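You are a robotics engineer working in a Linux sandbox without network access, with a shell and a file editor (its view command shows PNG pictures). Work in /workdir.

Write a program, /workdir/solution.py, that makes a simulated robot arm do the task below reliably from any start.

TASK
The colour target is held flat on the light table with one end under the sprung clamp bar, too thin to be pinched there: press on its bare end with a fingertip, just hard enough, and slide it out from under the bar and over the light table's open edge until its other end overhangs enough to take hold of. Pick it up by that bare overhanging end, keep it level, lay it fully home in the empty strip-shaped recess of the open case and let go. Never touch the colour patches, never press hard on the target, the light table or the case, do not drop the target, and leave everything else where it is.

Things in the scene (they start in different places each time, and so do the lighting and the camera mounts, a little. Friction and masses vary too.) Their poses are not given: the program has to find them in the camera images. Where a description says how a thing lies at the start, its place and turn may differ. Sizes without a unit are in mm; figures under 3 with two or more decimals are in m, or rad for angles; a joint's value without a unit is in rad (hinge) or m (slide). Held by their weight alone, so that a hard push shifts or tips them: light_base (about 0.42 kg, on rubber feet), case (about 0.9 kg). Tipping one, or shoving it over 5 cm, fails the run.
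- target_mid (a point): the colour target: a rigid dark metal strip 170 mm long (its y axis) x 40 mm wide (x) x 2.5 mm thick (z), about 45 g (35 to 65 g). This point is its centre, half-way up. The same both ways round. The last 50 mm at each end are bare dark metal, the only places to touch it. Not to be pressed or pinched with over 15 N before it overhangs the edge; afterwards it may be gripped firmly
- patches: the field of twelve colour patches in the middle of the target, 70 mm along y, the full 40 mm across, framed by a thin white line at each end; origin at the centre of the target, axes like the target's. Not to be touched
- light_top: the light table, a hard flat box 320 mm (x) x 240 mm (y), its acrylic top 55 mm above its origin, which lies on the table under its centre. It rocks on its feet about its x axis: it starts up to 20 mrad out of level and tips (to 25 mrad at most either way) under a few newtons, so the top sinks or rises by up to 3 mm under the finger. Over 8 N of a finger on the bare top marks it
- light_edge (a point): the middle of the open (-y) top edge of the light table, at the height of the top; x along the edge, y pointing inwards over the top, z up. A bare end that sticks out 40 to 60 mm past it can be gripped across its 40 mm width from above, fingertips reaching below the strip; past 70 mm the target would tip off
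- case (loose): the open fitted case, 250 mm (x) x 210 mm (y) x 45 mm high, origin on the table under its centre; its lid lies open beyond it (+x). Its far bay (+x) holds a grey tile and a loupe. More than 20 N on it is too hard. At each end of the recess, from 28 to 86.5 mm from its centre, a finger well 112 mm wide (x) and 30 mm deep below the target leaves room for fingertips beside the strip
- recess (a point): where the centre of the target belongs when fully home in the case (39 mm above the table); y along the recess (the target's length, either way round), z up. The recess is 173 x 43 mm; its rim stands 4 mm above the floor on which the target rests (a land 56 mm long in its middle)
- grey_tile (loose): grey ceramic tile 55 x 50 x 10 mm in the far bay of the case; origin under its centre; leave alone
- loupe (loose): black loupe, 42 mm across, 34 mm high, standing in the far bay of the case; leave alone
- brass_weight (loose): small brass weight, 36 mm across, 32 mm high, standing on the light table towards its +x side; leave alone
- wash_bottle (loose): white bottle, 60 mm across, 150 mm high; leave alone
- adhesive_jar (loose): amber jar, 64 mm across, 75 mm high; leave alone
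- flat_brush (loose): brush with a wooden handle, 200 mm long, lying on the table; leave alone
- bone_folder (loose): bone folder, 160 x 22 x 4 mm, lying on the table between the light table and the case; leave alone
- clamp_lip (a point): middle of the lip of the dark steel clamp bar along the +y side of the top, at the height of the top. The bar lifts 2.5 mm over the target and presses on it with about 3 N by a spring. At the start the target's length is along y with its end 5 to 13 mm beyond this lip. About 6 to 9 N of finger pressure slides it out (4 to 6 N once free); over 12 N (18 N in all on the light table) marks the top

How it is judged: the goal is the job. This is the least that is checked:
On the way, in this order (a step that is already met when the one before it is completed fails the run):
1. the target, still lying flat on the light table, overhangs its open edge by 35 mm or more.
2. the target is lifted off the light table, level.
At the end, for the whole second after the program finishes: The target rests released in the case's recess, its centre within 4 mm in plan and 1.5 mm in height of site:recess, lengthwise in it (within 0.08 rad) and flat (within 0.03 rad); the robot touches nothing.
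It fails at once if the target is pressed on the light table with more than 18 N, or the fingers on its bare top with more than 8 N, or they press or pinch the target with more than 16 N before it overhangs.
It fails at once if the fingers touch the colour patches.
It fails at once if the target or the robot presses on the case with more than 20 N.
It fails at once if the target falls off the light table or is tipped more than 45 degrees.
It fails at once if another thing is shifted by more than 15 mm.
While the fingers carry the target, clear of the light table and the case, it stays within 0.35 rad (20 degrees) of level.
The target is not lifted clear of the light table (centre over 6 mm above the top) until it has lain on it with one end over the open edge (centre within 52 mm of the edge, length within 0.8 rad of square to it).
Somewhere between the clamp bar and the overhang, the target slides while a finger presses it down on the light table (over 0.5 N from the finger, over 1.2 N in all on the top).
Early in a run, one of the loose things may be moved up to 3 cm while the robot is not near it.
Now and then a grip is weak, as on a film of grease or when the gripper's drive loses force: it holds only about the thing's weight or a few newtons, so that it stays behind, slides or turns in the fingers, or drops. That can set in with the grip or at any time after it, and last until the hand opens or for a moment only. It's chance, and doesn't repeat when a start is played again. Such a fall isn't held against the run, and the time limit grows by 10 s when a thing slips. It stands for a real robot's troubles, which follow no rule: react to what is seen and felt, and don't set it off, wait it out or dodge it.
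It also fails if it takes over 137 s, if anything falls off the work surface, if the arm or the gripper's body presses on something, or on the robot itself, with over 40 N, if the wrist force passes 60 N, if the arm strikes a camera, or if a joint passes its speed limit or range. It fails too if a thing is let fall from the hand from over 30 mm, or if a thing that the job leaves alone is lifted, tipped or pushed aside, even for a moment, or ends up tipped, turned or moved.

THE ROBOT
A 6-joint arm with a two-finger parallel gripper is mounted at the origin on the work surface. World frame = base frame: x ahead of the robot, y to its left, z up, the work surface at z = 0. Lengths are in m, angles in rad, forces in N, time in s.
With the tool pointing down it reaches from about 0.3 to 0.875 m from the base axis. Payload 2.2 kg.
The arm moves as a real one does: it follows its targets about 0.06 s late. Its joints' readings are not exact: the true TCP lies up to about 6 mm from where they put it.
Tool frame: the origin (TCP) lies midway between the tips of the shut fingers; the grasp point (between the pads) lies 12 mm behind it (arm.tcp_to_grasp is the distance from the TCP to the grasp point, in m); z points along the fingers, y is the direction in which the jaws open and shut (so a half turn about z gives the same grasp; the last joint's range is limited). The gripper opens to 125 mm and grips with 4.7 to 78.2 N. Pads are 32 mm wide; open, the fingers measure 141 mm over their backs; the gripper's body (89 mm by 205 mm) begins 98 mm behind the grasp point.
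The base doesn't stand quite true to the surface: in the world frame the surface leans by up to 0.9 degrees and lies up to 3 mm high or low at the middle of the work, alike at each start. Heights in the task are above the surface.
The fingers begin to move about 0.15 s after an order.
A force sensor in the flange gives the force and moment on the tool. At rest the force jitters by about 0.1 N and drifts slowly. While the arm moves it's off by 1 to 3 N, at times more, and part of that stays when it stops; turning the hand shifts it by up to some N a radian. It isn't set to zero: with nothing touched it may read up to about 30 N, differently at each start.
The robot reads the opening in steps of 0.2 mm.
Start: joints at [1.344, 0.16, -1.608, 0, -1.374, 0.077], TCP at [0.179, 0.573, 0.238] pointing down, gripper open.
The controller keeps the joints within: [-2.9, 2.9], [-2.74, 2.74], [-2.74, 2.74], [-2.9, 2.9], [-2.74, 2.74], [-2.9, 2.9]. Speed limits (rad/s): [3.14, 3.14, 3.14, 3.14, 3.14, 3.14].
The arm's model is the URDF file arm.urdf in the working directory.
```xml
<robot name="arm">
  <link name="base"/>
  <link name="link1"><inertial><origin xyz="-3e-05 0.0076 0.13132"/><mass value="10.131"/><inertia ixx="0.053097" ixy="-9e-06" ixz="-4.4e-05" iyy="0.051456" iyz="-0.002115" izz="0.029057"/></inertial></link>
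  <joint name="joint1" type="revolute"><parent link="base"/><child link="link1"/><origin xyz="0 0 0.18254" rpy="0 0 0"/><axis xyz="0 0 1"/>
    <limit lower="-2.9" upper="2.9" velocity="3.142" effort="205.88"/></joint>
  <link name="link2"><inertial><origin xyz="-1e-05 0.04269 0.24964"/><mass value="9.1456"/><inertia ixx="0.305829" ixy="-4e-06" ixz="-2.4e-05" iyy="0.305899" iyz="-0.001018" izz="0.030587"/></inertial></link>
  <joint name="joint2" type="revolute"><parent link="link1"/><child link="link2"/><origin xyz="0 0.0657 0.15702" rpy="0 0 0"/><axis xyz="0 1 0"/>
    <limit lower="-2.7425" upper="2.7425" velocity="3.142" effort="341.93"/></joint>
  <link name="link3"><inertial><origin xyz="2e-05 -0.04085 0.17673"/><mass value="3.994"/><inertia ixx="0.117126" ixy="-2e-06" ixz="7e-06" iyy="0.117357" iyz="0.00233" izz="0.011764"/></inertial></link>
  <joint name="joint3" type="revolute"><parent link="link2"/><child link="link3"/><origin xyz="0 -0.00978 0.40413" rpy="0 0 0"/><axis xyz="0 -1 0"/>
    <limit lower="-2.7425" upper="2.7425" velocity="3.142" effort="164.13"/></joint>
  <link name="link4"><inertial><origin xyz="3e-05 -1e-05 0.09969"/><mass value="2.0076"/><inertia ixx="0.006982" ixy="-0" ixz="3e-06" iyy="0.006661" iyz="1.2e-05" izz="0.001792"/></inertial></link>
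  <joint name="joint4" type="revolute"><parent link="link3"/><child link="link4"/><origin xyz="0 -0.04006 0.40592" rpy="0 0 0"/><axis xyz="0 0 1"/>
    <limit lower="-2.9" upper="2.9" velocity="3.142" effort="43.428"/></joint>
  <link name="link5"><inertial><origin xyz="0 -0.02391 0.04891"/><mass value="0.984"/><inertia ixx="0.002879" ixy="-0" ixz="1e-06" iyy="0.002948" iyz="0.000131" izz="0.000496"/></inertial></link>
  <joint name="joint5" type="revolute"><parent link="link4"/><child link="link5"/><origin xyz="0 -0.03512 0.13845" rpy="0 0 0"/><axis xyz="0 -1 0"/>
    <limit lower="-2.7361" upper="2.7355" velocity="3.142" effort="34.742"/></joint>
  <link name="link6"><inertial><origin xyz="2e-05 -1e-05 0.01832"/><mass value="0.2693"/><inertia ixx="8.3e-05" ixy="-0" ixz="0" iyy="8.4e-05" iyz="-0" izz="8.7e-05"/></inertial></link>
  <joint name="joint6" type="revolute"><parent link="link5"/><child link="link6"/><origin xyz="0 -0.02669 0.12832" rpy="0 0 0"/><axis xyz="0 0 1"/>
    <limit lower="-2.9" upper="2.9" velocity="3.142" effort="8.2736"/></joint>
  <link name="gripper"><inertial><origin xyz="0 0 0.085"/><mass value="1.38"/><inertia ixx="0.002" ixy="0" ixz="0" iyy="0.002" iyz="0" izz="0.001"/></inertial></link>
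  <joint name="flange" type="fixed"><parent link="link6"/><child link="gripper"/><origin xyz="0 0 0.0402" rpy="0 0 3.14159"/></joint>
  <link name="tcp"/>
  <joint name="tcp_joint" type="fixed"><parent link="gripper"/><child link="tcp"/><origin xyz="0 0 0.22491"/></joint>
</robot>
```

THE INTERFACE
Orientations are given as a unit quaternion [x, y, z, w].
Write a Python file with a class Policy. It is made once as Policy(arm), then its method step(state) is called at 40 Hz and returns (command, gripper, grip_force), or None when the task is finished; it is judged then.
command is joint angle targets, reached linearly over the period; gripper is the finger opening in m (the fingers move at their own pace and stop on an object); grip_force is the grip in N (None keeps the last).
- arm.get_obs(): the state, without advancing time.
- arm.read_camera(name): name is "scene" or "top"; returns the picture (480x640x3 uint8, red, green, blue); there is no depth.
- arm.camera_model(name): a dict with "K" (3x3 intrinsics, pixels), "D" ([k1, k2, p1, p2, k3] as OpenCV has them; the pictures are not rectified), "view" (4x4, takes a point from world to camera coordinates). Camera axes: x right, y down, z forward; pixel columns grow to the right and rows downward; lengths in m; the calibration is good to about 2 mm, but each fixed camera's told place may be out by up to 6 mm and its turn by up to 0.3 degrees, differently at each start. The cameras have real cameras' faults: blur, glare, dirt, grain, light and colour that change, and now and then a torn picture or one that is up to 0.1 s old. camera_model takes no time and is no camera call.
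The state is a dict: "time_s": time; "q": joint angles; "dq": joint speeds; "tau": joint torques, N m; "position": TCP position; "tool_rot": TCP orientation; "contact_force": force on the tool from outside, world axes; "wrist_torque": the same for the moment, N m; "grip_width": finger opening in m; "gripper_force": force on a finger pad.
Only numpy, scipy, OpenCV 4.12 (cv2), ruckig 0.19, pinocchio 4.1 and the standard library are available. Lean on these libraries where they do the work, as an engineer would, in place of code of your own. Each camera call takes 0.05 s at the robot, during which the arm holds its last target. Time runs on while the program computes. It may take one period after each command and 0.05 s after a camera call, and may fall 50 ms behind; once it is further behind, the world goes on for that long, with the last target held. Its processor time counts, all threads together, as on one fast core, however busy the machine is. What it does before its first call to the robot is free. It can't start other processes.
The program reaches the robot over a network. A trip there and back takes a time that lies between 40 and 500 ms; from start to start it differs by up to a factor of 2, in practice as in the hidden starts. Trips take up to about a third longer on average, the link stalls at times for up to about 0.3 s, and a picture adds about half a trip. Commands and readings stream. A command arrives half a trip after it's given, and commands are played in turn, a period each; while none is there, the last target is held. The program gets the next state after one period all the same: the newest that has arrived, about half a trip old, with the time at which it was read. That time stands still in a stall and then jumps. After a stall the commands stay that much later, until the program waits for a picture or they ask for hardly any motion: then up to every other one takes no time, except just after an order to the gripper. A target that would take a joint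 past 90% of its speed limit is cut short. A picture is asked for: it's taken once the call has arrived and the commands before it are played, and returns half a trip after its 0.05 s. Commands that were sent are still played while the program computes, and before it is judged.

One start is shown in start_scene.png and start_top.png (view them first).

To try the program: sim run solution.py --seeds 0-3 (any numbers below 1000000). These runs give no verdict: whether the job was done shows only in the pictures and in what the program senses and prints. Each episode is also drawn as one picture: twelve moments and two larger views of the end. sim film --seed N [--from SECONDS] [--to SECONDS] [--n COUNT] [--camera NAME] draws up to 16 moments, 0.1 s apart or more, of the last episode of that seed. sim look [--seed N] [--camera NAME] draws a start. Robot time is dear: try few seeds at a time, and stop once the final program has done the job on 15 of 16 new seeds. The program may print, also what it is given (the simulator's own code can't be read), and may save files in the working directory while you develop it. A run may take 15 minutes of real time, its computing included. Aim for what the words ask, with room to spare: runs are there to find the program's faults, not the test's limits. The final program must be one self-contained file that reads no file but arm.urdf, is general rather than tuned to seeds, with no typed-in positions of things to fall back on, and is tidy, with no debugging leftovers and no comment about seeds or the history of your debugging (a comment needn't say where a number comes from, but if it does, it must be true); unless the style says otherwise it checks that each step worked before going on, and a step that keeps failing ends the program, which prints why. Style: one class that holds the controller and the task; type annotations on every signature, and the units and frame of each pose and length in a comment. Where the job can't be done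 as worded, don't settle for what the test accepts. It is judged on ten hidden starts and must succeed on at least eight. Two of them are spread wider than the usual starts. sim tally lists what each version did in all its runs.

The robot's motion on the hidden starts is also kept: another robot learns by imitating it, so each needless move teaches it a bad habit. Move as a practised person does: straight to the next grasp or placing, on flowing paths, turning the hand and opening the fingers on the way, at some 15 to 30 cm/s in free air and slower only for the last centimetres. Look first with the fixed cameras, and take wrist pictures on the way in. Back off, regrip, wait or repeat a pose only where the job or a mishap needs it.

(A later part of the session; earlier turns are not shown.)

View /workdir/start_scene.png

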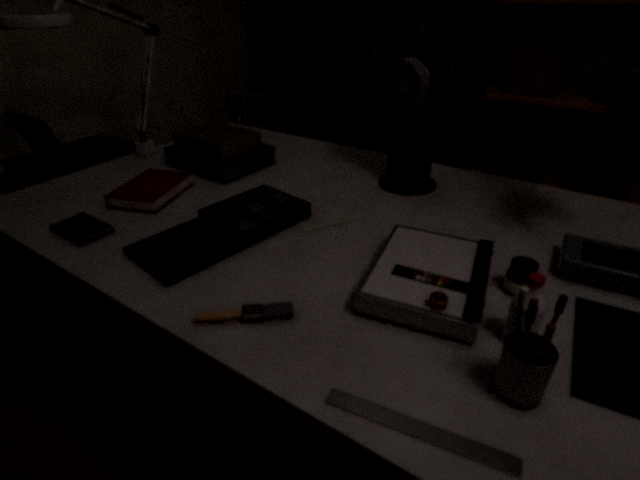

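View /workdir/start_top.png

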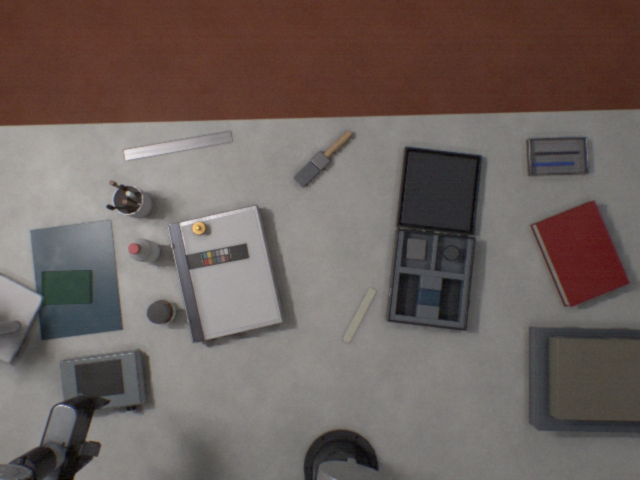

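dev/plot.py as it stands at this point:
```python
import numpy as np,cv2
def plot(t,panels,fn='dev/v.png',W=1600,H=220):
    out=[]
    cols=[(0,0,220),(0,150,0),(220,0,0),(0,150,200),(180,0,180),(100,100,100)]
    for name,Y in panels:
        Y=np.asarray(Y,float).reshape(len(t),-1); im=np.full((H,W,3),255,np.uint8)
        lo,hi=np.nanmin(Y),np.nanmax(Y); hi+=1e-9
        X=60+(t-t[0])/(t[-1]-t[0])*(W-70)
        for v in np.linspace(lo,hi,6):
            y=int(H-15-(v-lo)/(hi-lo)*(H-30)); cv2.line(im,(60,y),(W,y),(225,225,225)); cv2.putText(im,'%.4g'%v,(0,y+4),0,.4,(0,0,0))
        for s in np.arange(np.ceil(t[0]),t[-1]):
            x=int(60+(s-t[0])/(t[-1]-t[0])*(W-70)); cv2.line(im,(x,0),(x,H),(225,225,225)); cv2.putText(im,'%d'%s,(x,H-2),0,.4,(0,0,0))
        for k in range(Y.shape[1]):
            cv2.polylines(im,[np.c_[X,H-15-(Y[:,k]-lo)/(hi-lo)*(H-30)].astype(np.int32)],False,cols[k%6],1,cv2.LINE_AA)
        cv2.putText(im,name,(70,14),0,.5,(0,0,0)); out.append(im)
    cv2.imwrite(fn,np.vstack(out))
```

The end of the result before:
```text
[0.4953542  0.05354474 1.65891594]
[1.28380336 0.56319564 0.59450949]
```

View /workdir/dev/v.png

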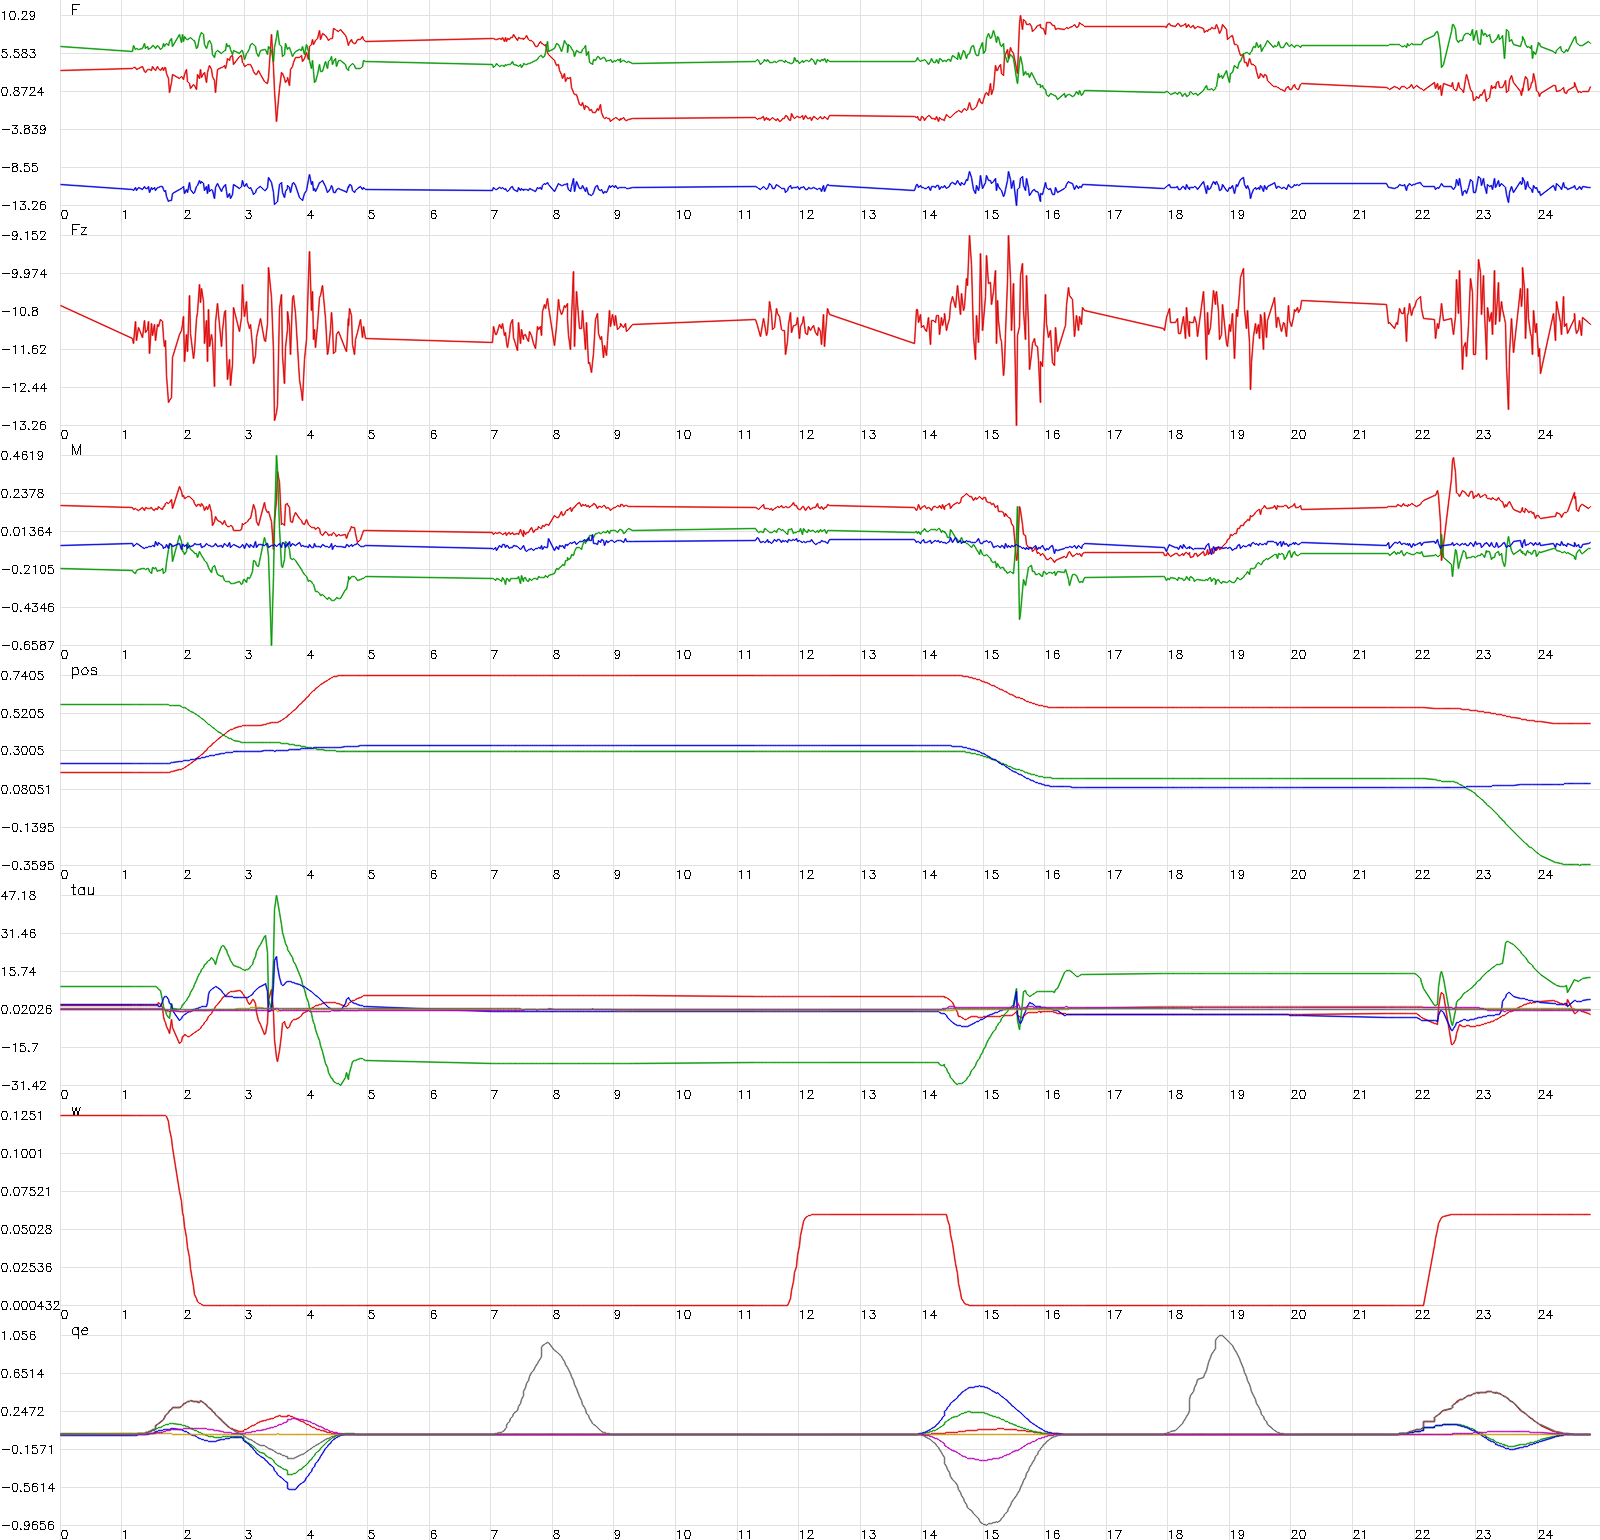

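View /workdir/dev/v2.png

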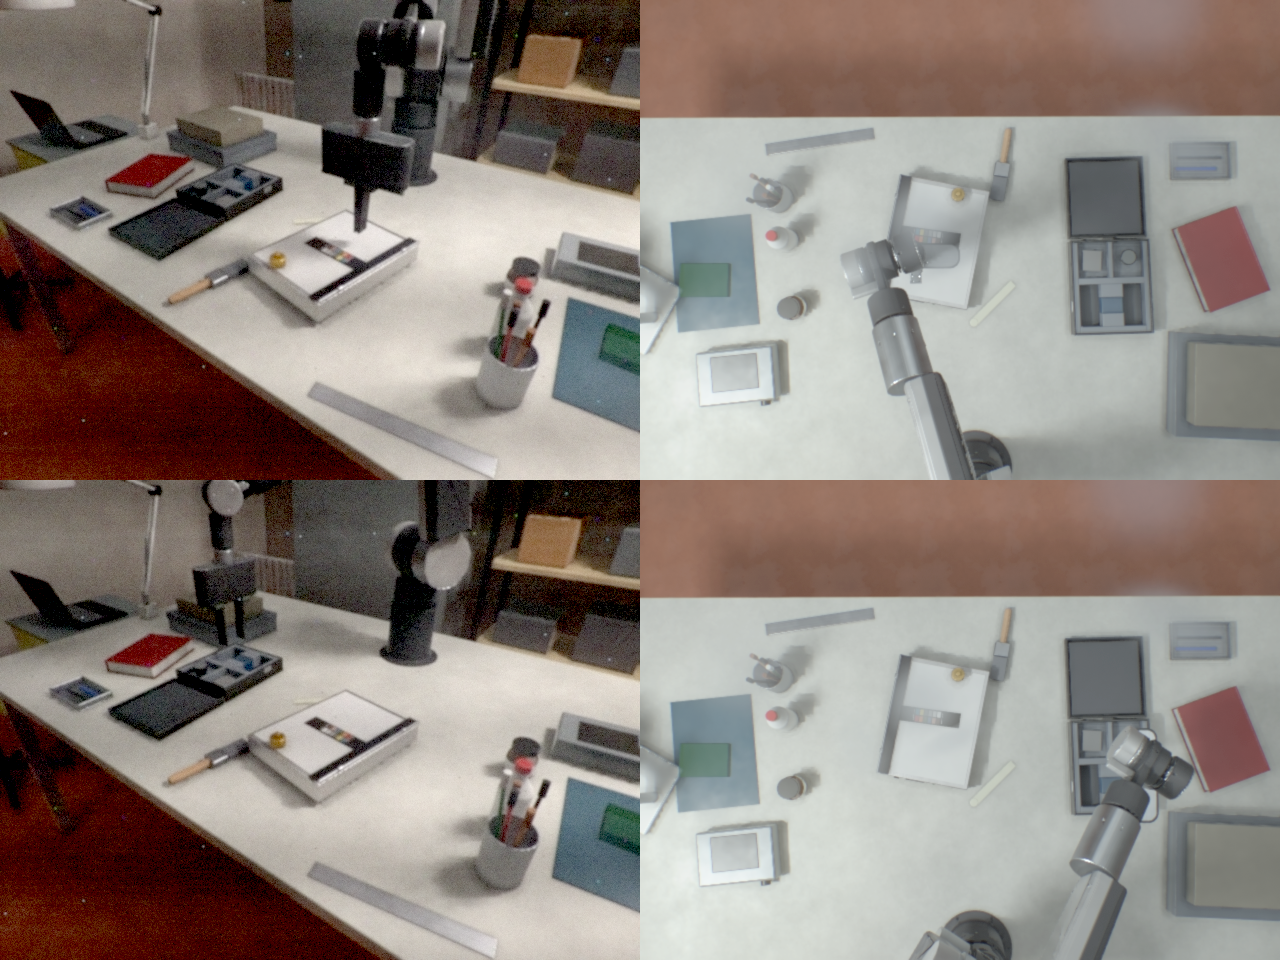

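```bash
cd /workdir; cat dev/base.py > dev/e2.py; cat >> dev/e2.py <<'E'
class Policy(Base):
    name='e2'
    def run(s):
        s.snap('top','scene','top')
        print(int(abs(s.cam['top']['view'][0,3])*1e6)%100000)
        return
        yield
E
sim run dev/e2.py --seeds 1-7 | grep -v -e drawn -e peaks -e printed; ls data
```

```text
seed 1: ran (3.32 s)
    69953
seed 2: ran (2.68 s)
    33116
seed 3: ran (2.9 s)
    52006
seed 4: ran (3.11 s)
    53588
seed 5: ran (2.97 s)
    53751
seed 6: ran (2.98 s)
    28803
seed 7: ran (3.29 s)
    47122
7 run
e1_45877.pkl
e2_28803.pkl
e2_33116.pkl
e2_47122.pkl
e2_52006.pkl
e2_53588.pkl
e2_53751.pkl
e2_69953.pkl
p00.pkl
```

```bash
cd /workdir; cat > dev/geo.py <<'E'
import pickle,glob,numpy as np,cv2
def load(p='data/e[12]*'): return [pickle.load(open(f,'rb')) for f in sorted(glob.glob(p))]
def proj(m,P):
    V=m['view'];C=P@V[:3,:3].T+V[:3,3];x=C[...,:2]/C[...,2:];r=(x*x).sum(-1,keepdims=True)
    x=x*(1+m['D'][0]*r+m['D'][1]*r*r);K=m['K'];return x*[K[0,0],K[1,1]]+K[:2,2]
def rect(m,im,pose,z,hx,hy,res):
    # rows: -x (x up), cols: -y (y left)
    xs=np.arange(hx,-hx-1e-9,-res);ys=np.arange(hy,-hy-1e-9,-res);X,Y=np.meshgrid(xs,ys,indexing='ij')
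    c,s=np.cos(pose[2]),np.sin(pose[2])
    U=proj(m,np.stack([pose[0]+c*X-s*Y,pose[1]+s*X+c*Y,X*0+z],-1)).astype(np.float32)
    return cv2.remap(im.astype(np.float32),U[...,0],U[...,1],cv2.INTER_CUBIC,borderMode=cv2.BORDER_REPLICATE)
E
python3 - <<'E'
import sys;sys.path.insert(0,'dev')
from geo import *
from scipy.optimize import minimize
def tpl(rects,hx,hy,res,bg):
    xs=np.arange(hx,-hx-1e-9,-res);ys=np.arange(hy,-hy-1e-9,-res);X,Y=np.meshgrid(xs,ys,indexing='ij');T=X*0+bg
    for x0,x1,y0,y1,v in rects:
        a=np.clip((np.minimum(X-x0,x1-X))/res+.5,0,1)*np.clip((np.minimum(Y-y0,y1-Y))/res+.5,0,1);T=T*(1-a)+a*v
    return T.astype(np.float32)
case=[(-.125,.125,-.105,.105,.4),(-.108,.004,-.0865,-.028,.2),(-.108,.004,.028,.0865,.2),(.02,.12,-.0865,.0865,.3),(.13,.2,-.105,.105,.2)]
lt=[(-.16,.16,.09,.12,.2)]
out=[];avg=[[],[]];poses=[]
for D in load():
    m=D['cam']['top'];im=D['pics'][0][1];g=im[...,1];row=[]
    for k,(r,z) in enumerate(((case,.043),(lt,.057))):
        B=rect(m,g,(.55,0,0),z,.45,.75,.005);best=(-1,)
        T=tpl(r,.18,.15,.005,1)
        for a in np.arange(-.5,.5,.04):
            n=T.shape;M=cv2.getRotationMatrix2D(((n[1]-1)/2,(n[0]-1)/2),np.degrees(a),1)
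            S=cv2.matchTemplate(B,cv2.warpAffine(T,M,n[::-1],borderMode=cv2.BORDER_REPLICATE),cv2.TM_CCOEFF_NORMED)
            _,v,_,l=cv2.minMaxLoc(S)
            if v>best[0]:best=(v,1.0-(l[1]+(n[0]-1)/2)*.005,.75-(l[0]+(n[1]-1)/2)*.005,a)
        T=cv2.GaussianBlur(tpl(r,.18,.15,.002,1),(0,0),1.5)
        f=lambda p:-np.corrcoef(rect(m,g,p*[.01,.01,.05],z,.18,.15,.002).ravel(),T.ravel())[0,1]
        p=minimize(f,np.array(best[1:])/[.01,.01,.05],method='Nelder-Mead').x*[.01,.01,.05]
        print(k,round(best[0],2),p.round(4));poses.append(p)
        a=rect(m,im,p,z,.18,.15,.0005);avg[k].append(a/a.mean())
pickle.dump(poses,open('dev/poses.pkl','wb'))
A=[np.mean(a,0) for a in avg]
for a in A:
    for i in range(-15,16): cv2.line(a,(300+20*i,0),(300+20*i,14 if i%5==0 else 6),(0,0,0))
    for i in range(-18,19): cv2.line(a,(0,360+20*i),(14 if i%5==0 else 6,360+20*i),(0,0,0))
cv2.imwrite('dev/v.png',cv2.resize(np.hstack([(a/a.max()).clip(0,1)**.8*255 for a in A])[...,::-1],None,fx=1.4,fy=1.4))
np.set_printoptions(precision=2,suppress=True,linewidth=220)
def edges(p,h):
    d=np.gradient(p);return [(h-i*.5,round(float(-d[i])*100,1)) for i in range(1,len(d)-1) if abs(d[i])>=abs(d[i-1]) and abs(d[i])>abs(d[i+1]) and abs(d[i])>.004]
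c=A[0][...,1];l=A[1][...,1]
print('case x mid',edges(c[:,270:330].mean(1),180));print('case x well',edges(c[:,160:220].mean(1),180))
print('case y land',edges(c[390:410].mean(0),150));print('case y blue',edges(c[440:490].mean(0),150));print('case y bay',edges(c[140:160].mean(0),150))
print('lt y',edges(l[560:620].mean(0),150));print('lt x',edges(l[:,70:110].mean(1),180),edges(l[:,400:450].mean(1),180))
E
```

View /workdir/dev/v.png

```text
0 0.83 [ 0.4806 -0.3594  0.0309]
1 0.57 [ 0.6005  0.108  -0.1933]
0 0.87 [ 0.5427 -0.3812  0.2425]
1 0.64 [0.5148 0.09   0.1105]
0 0.85 [ 0.488  -0.3609  0.1209]
1 0.64 [ 0.4846  0.1112 -0.1654]
0 0.87 [ 0.4998 -0.3802  0.2041]
1 0.76 [ 0.4822  0.1066 -0.1294]
0 0.84 [ 0.5531 -0.3469  0.1063]
1 0.81 [0.4174 0.0417 0.0262]
0 0.9 [ 0.5916 -0.3043  0.2685]
1 0.69 [ 0.5696  0.2666 -0.1749]
0 0.88 [ 0.5495 -0.271   0.0389]
1 0.55 [0.6483 0.1917 0.1673]
0 0.9 [ 0.5455 -0.3394 -0.0412]
1 0.64 [0.6159 0.1725 0.1754]
case x mid [(177.0, -1.0), (173.5, 0.5), (170.5, 0.7), (161.5, -0.5), (154.0, 0.8), (148.5, -0.7), (141.0, 2.0), (131.0, -1.8), (123.5, -0.7), (119.0, -1.5), (116.0, -0.9), (52.5, -0.5), (41.0, 0.4), (24.5, -2.3), (10.5, 0.9), (7.0, -0.4), (2.0, 0.8), (-13.0, 0.5), (-25.5, 3.0), (-31.0, -0.7), (-40.5, -0.9), (-57.0, -0.6), (-63.0, 0.6), (-69.0, -2.5), (-89.5, 1.1), (-96.5, -0.9), (-101.5, 0.7), (-111.0, -0.4), (-112.5, -0.5), (-118.0, 2.9), (-124.0, -5.7), (-130.0, -1.1), (-136.0, -0.8), (-138.0, -0.8)]
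case x well [(177.0, -1.0), (173.5, 0.7), (172.0, 0.7), (163.0, -0.7), (154.5, 0.9), (142.0, 1.7), (133.0, -2.5), (124.5, -1.1), (117.5, -1.0), (115.0, -1.2), (108.5, 0.6), (96.5, -1.6), (77.5, 0.6), (58.5, 0.7), (54.0, -0.7), (42.0, 2.2), (35.0, 0.7), (32.5, 0.8), (25.0, -3.0), (20.5, 0.7), (9.5, 3.4), (-70.5, -0.8), (-86.5, 0.7), (-92.5, -0.7), (-102.0, -4.2), (-110.5, -0.6), (-117.0, 2.9), (-123.0, -6.2), (-130.5, -1.0), (-136.5, -0.9)]
case y land [(147.0, -4.1), (127.5, 1.1), (124.5, 1.0), (112.0, 4.0), (103.5, 4.4), (98.0, -4.9), (85.5, 6.3), (79.0, -0.5), (75.5, -0.4), (72.0, -0.5), (65.0, -0.5), (59.5, -0.4), (48.0, 0.4), (44.0, 0.4), (39.5, 0.6), (32.5, -1.5), (28.0, -2.8), (-28.5, 4.5), (-35.5, -0.5), (-39.5, -0.4), (-42.0, -0.5), (-47.5, -0.4), (-49.5, -0.4), (-64.0, 0.5), (-72.5, 0.5), (-78.5, -2.2), (-82.5, -1.2), (-87.0, -3.6), (-99.5, 4.3), (-106.5, -6.0), (-120.0, -1.0), (-123.0, -1.0), (-134.0, -0.5), (-136.5, -0.5), (-141.5, -1.1)]
case y blue [(147.0, -3.3), (143.0, -1.6), (129.0, 0.9), (126.0, 0.9), (123.5, 0.9), (121.0, 0.8), (112.5, 4.2), (108.0, -0.6), (104.0, 5.1), (98.0, -4.8), (86.0, 6.3), (79.5, -0.6), (75.0, -0.4), (72.5, -0.5), (67.5, -0.4), (65.0, -0.4), (48.5, 0.5), (46.0, 0.5), (40.5, 0.5), (34.5, -0.6), (28.5, -3.2), (-27.0, 3.8), (-40.0, -0.5), (-42.0, -0.4), (-45.5, -0.5), (-64.5, 0.5), (-66.0, 0.5), (-72.5, 0.6), (-78.0, -2.3), (-86.5, -3.4), (-99.0, 4.4), (-106.5, -5.5), (-120.0, -0.9), (-122.5, -0.8), (-125.0, -0.7), (-141.5, -0.9)]
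case y bay [(147.0, -4.3), (127.0, 1.0), (124.5, 1.2), (122.5, 1.0), (114.0, 2.2), (110.5, 4.9), (106.0, 0.9), (102.0, 3.7), (96.0, -4.7), (92.5, -1.4), (84.5, 5.2), (77.0, -0.8), (71.0, -2.2), (68.5, -1.5), (66.0, -0.6), (27.5, 0.4), (22.0, 1.2), (3.0, -3.2), (-7.0, 4.7), (-12.5, -0.8), (-24.0, -1.3), (-37.0, 0.9), (-43.0, -0.4), (-65.0, 0.5), (-79.0, 1.0), (-88.5, -3.6), (-101.0, 4.7), (-107.5, -6.2), (-120.5, -1.1), (-123.0, -0.9), (-126.0, -0.8), (-128.5, -0.6), (-135.0, -0.6), (-138.0, -0.8), (-139.0, -0.8), (-148.0, -0.9)]
lt y [(146.5, -1.8), (143.0, -0.7), (133.0, 0.5), (127.5, 0.6), (119.5, 4.4), (90.5, -4.4), (-108.0, 1.5), (-116.0, 2.6)]
lt x [(176.5, -0.9), (174.0, 0.6), (172.5, -0.8), (157.5, 3.5), (-158.5, -4.2)] [(177.0, -1.7), (172.5, -0.7), (162.0, 0.8), (156.0, -1.2), (147.5, -1.2), (49.5, 1.7), (36.5, 0.8), (34.5, 0.8), (10.5, -1.5), (-3.0, -0.8), (-10.0, 1.0), (-49.0, -1.1), (-147.0, 1.4), (-155.5, 1.0), (-160.0, -0.4), (-162.5, -0.5)]
[ WARN:0@5.017] global loadsave.cpp:1063 imwrite_ Unsupported depth image for selected encoder is fallbacked to CV_8U.
```

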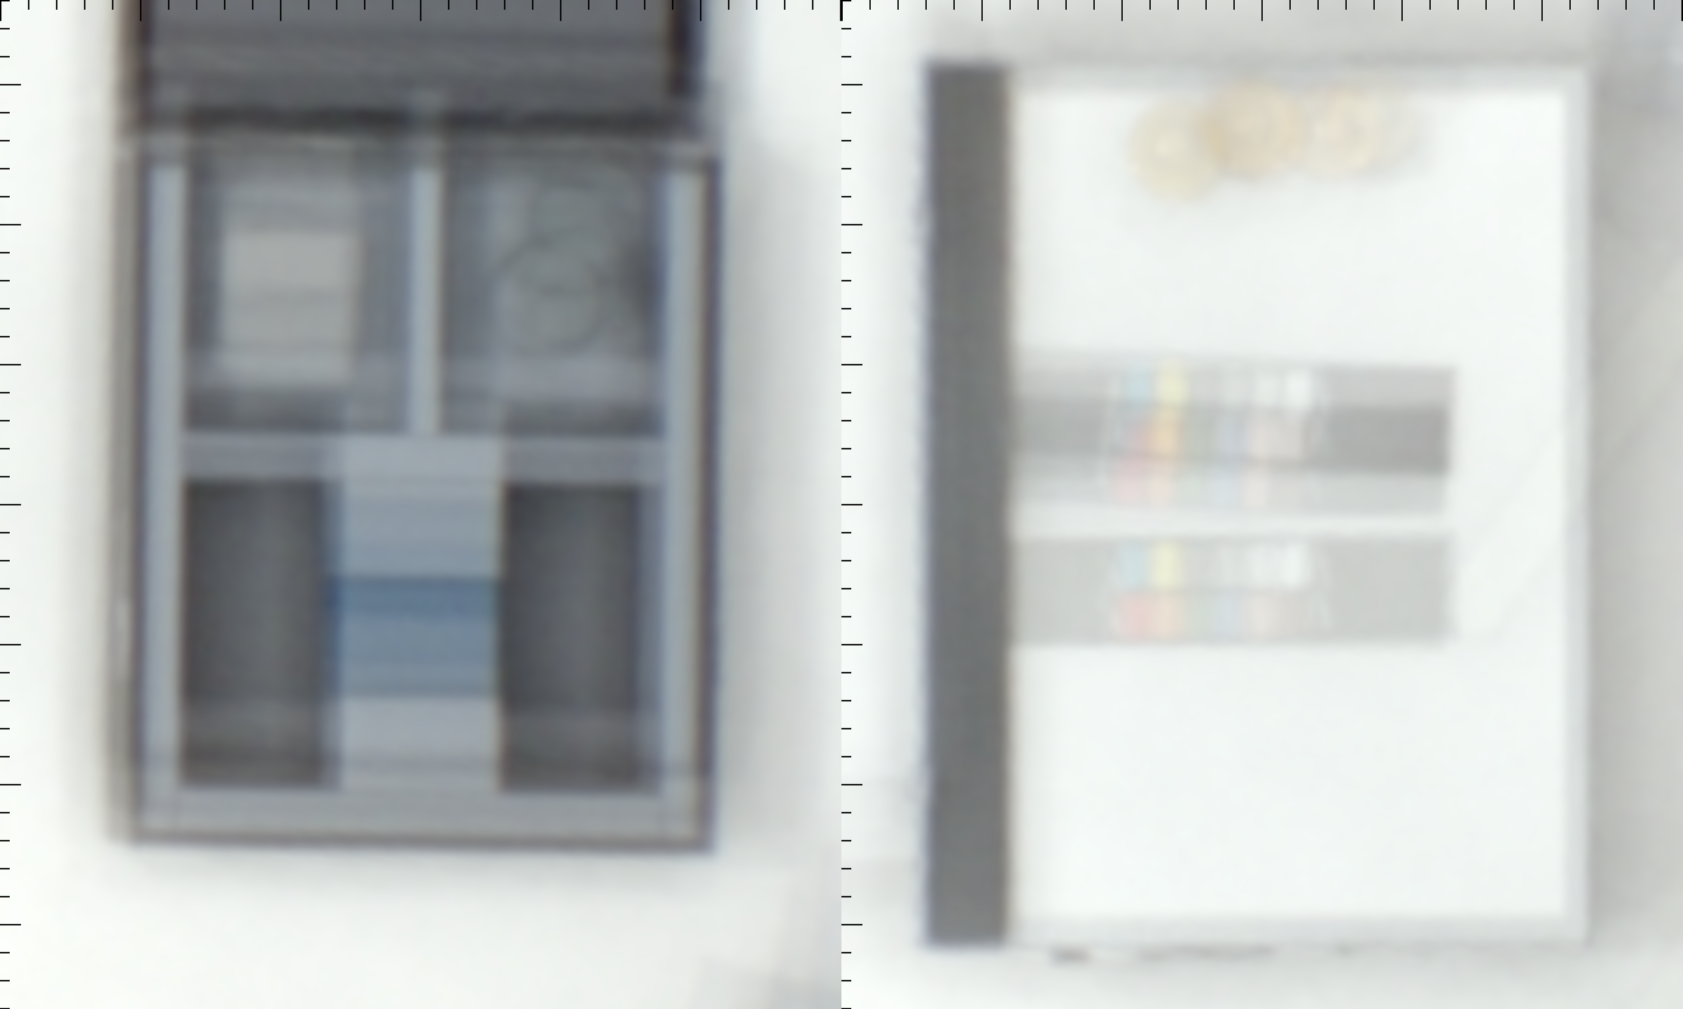

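```bash
cd /workdir; python3 - <<'E'
import sys;sys.path.insert(0,'dev')
from geo import *
from scipy.spatial.transform import Rotation as Rot
D=load('data/e1*')[0];m=D['cam']['scene'];T=[]
for i in (10,12,14):
    c,im,o,q=D['pics'][i];R=Rot.from_quat(o['tool_rot']).as_matrix();p=o['position'];u=proj(m,p).round().astype(int)
    a=im[u[1]-55:u[1]+20,u[0]-25:u[0]+25,::-1].astype(np.float32);k=11
    a=cv2.resize((a/a.max())**.7*255,None,fx=k,fy=k,interpolation=cv2.INTER_CUBIC).clip(0,255).astype(np.uint8)
    w=o['grip_width']/2
    for sx in(-1,1):
      for sy in(-1,1):
        for z in np.arange(0,.11,.01):
            v=(proj(m,p+R@[sx*.016,sy*(w+.008),-z])-u+[25.5,55.5])*k
            cv2.circle(a,tuple(v.astype(int).tolist()),2,(0,0,255),-1)
    T.append(a)
    if i<14:
      C=np.linalg.inv(m['view'])[:3,3];d=R.T@(C-p);print('cam dir in tool',d/np.linalg.norm(d))
      g=im.mean(2)
      for r in range(u[1]-42,u[1],4):
        pr=g[r-1:r+2,u[0]-14:u[0]+16].mean(0);lo=np.sort(pr)[:5].mean();hi=np.r_[pr[:4],pr[-4:]].mean()
        a_=np.clip((hi-pr)/(hi-lo),0,1);print(r-u[1],'w mm',round(a_.sum()*(m['view']@np.r_[p,1])[2]/.4298,1),'c',round((a_*np.arange(-14,16)).sum()/a_.sum(),2))
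cv2.imwrite('dev/v.png',np.hstack(T))
E
```

View /workdir/dev/v.png

```text
cam dir in tool [ 0.74437635 -0.42914729 -0.51160185]
-42 w mm 39.5 c 5.05
-38 w mm 33.7 c 3.34
-34 w mm 32.3 c 3.06
-30 w mm 31.3 c 2.54
-26 w mm 30.1 c 2.28
-22 w mm 31.5 c 1.03
-18 w mm 30.4 c 2.13
-14 w mm 29.9 c 2.56
-10 w mm 28.5 c 2.38
-6 w mm 26.6 c 1.26
-2 w mm 19.2 c -0.31
cam dir in tool [ 0.42993125  0.74394496 -0.51157113]
-42 w mm 46.0 c -2.28
-38 w mm 39.1 c 0.58
-34 w mm 36.3 c 3.05
-30 w mm 36.0 c 2.99
-26 w mm 34.6 c 2.61
-22 w mm 35.8 c 1.47
-18 w mm 34.0 c 2.16
-14 w mm 33.7 c 2.34
-10 w mm 32.4 c 2.42
-6 w mm 32.2 c 1.47
-2 w mm 21.7 c 3.11
```

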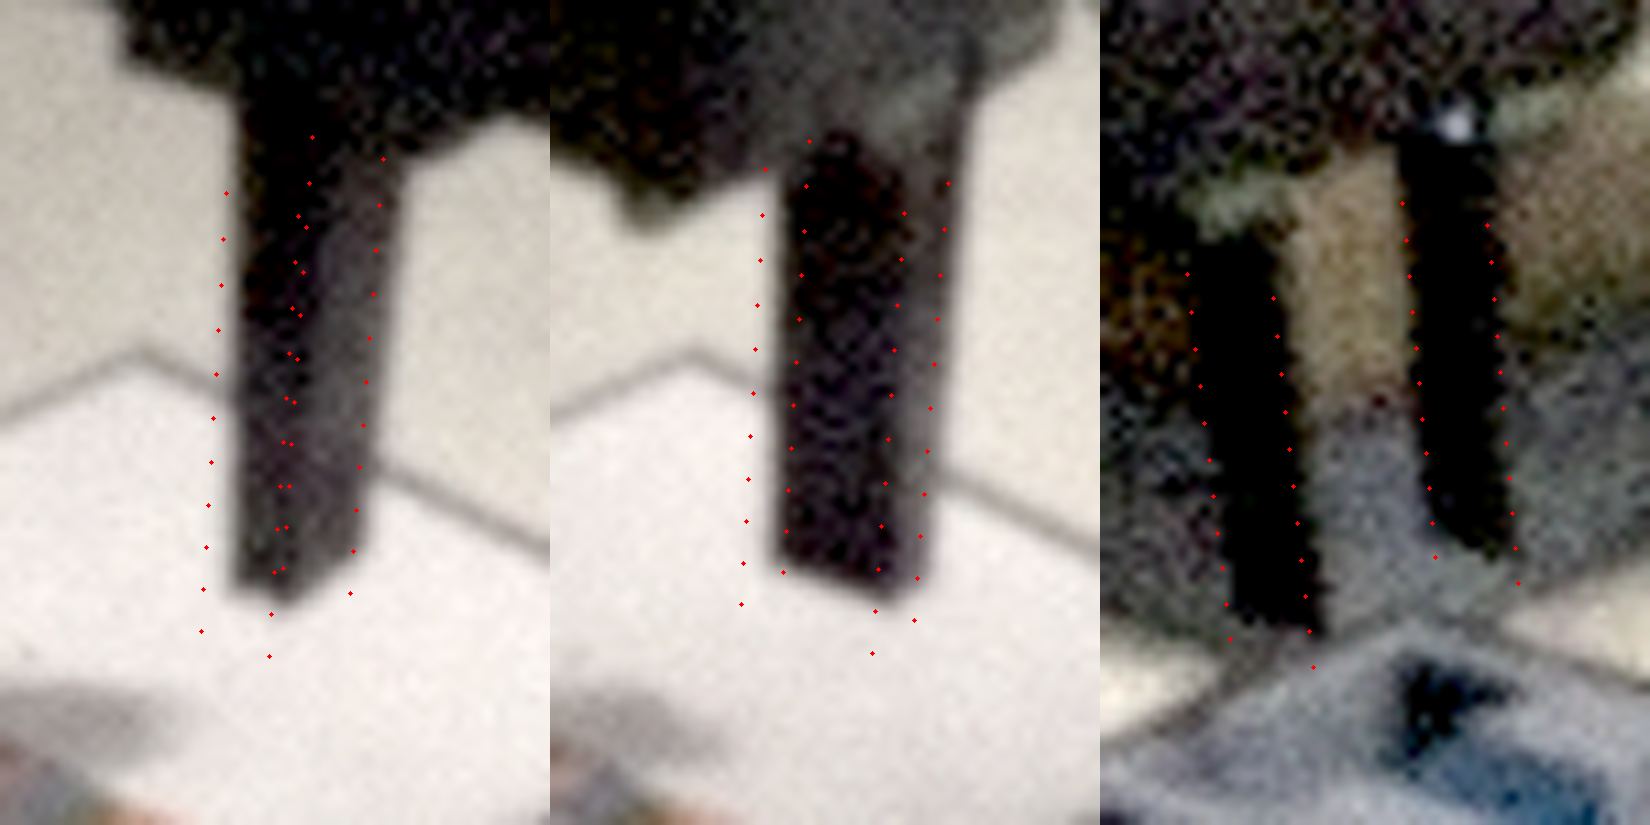

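```bash
cd /workdir; cat dev/base.py > dev/e3.py; cat >> dev/e3.py <<'E'
class Policy(Base):
    name='e3'
    def run(s):
        s.q=s.st['q'].copy(); s.g=0; R=down(0.)
        yield from s.move([0.33,0.25,0.22],R,1.8)
        z0=0.014
        for k,(x,y) in enumerate(((0.34,0.22),(0.78,0.28),(0.72,-0.16),(0.29,-0.32))):
            if k: 
                yield from s.move([p[0],p[1],0.13],R,.7)
                yield from s.move([x,y,0.13],R,1.6)
            yield from s.move([x,y,z0],R,1.2)
            F=[]
            for i in range(24): F.append(s.st['contact_force'][2]); yield
            b=np.mean(F[-10:]); p=np.array([x,y,z0]); s.tag='d%d'%k
            while s.st['contact_force'][2]-b<1.5 and p[2]>-.015:
                p[2]-=0.004/40; s.q=s.ik(p,R,s.q); yield
            print(k,s.st['position'])
            yield from s.wait(1.2)
            if k==0:
                for dz in (.0005,-.0005):
                    p[2]+=dz; s.q=s.ik(p,R,s.q); yield from s.wait(1.2)
            s.tag=''
        yield from s.move([p[0],p[1],0.03],R,.5)
E
sim run dev/e3.py --seeds 0; python3 - <<'E'
import pickle,glob,numpy as np,cv2,sys
sys.path.insert(0,'dev');from plot import plot;from e3 import *
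D=pickle.load(open(glob.glob('data/e3*')[0],'rb'))
class A:
    def camera_model(s,c): return {}
    def get_obs(s): return {}
P=Policy(A())
L=[l for l in D['log'] if l[2]];g=lambda k:np.array([l[0][k] for l in L]);t=np.arange(len(L))/40
zc=np.array([P.fk(l[1])[0][2] for l in L])
plot(t,[('F',g('contact_force')[:,:2]),('Fz',g('contact_force')[:,2]),('z',np.c_[g('position')[:,2],zc]*1e3),('ze',(g('position')[:,2]-zc)*1e3),('tau',g('tau')[:,1:3])],H=280)
E
```

View /workdir/dev/v.png

```text
seed 0: ran (45.72 s)
  peaks (forces smoothed over 0.04 s; joint_speed as a share of its limit): {'wrist_N': 25.17, 'joint_speed': 0.47}
  printed:
    0 [ 0.34001165  0.21999403 -0.00213507]
    1 [ 0.77997361  0.28002985 -0.01000058]
    2 [ 0.71999868 -0.1600845  -0.00628549]
    3 [ 0.29004144 -0.32002936  0.00149622]
seed 0 drawn, picture: /workdir/pics/film_13_0.png
1 run
```

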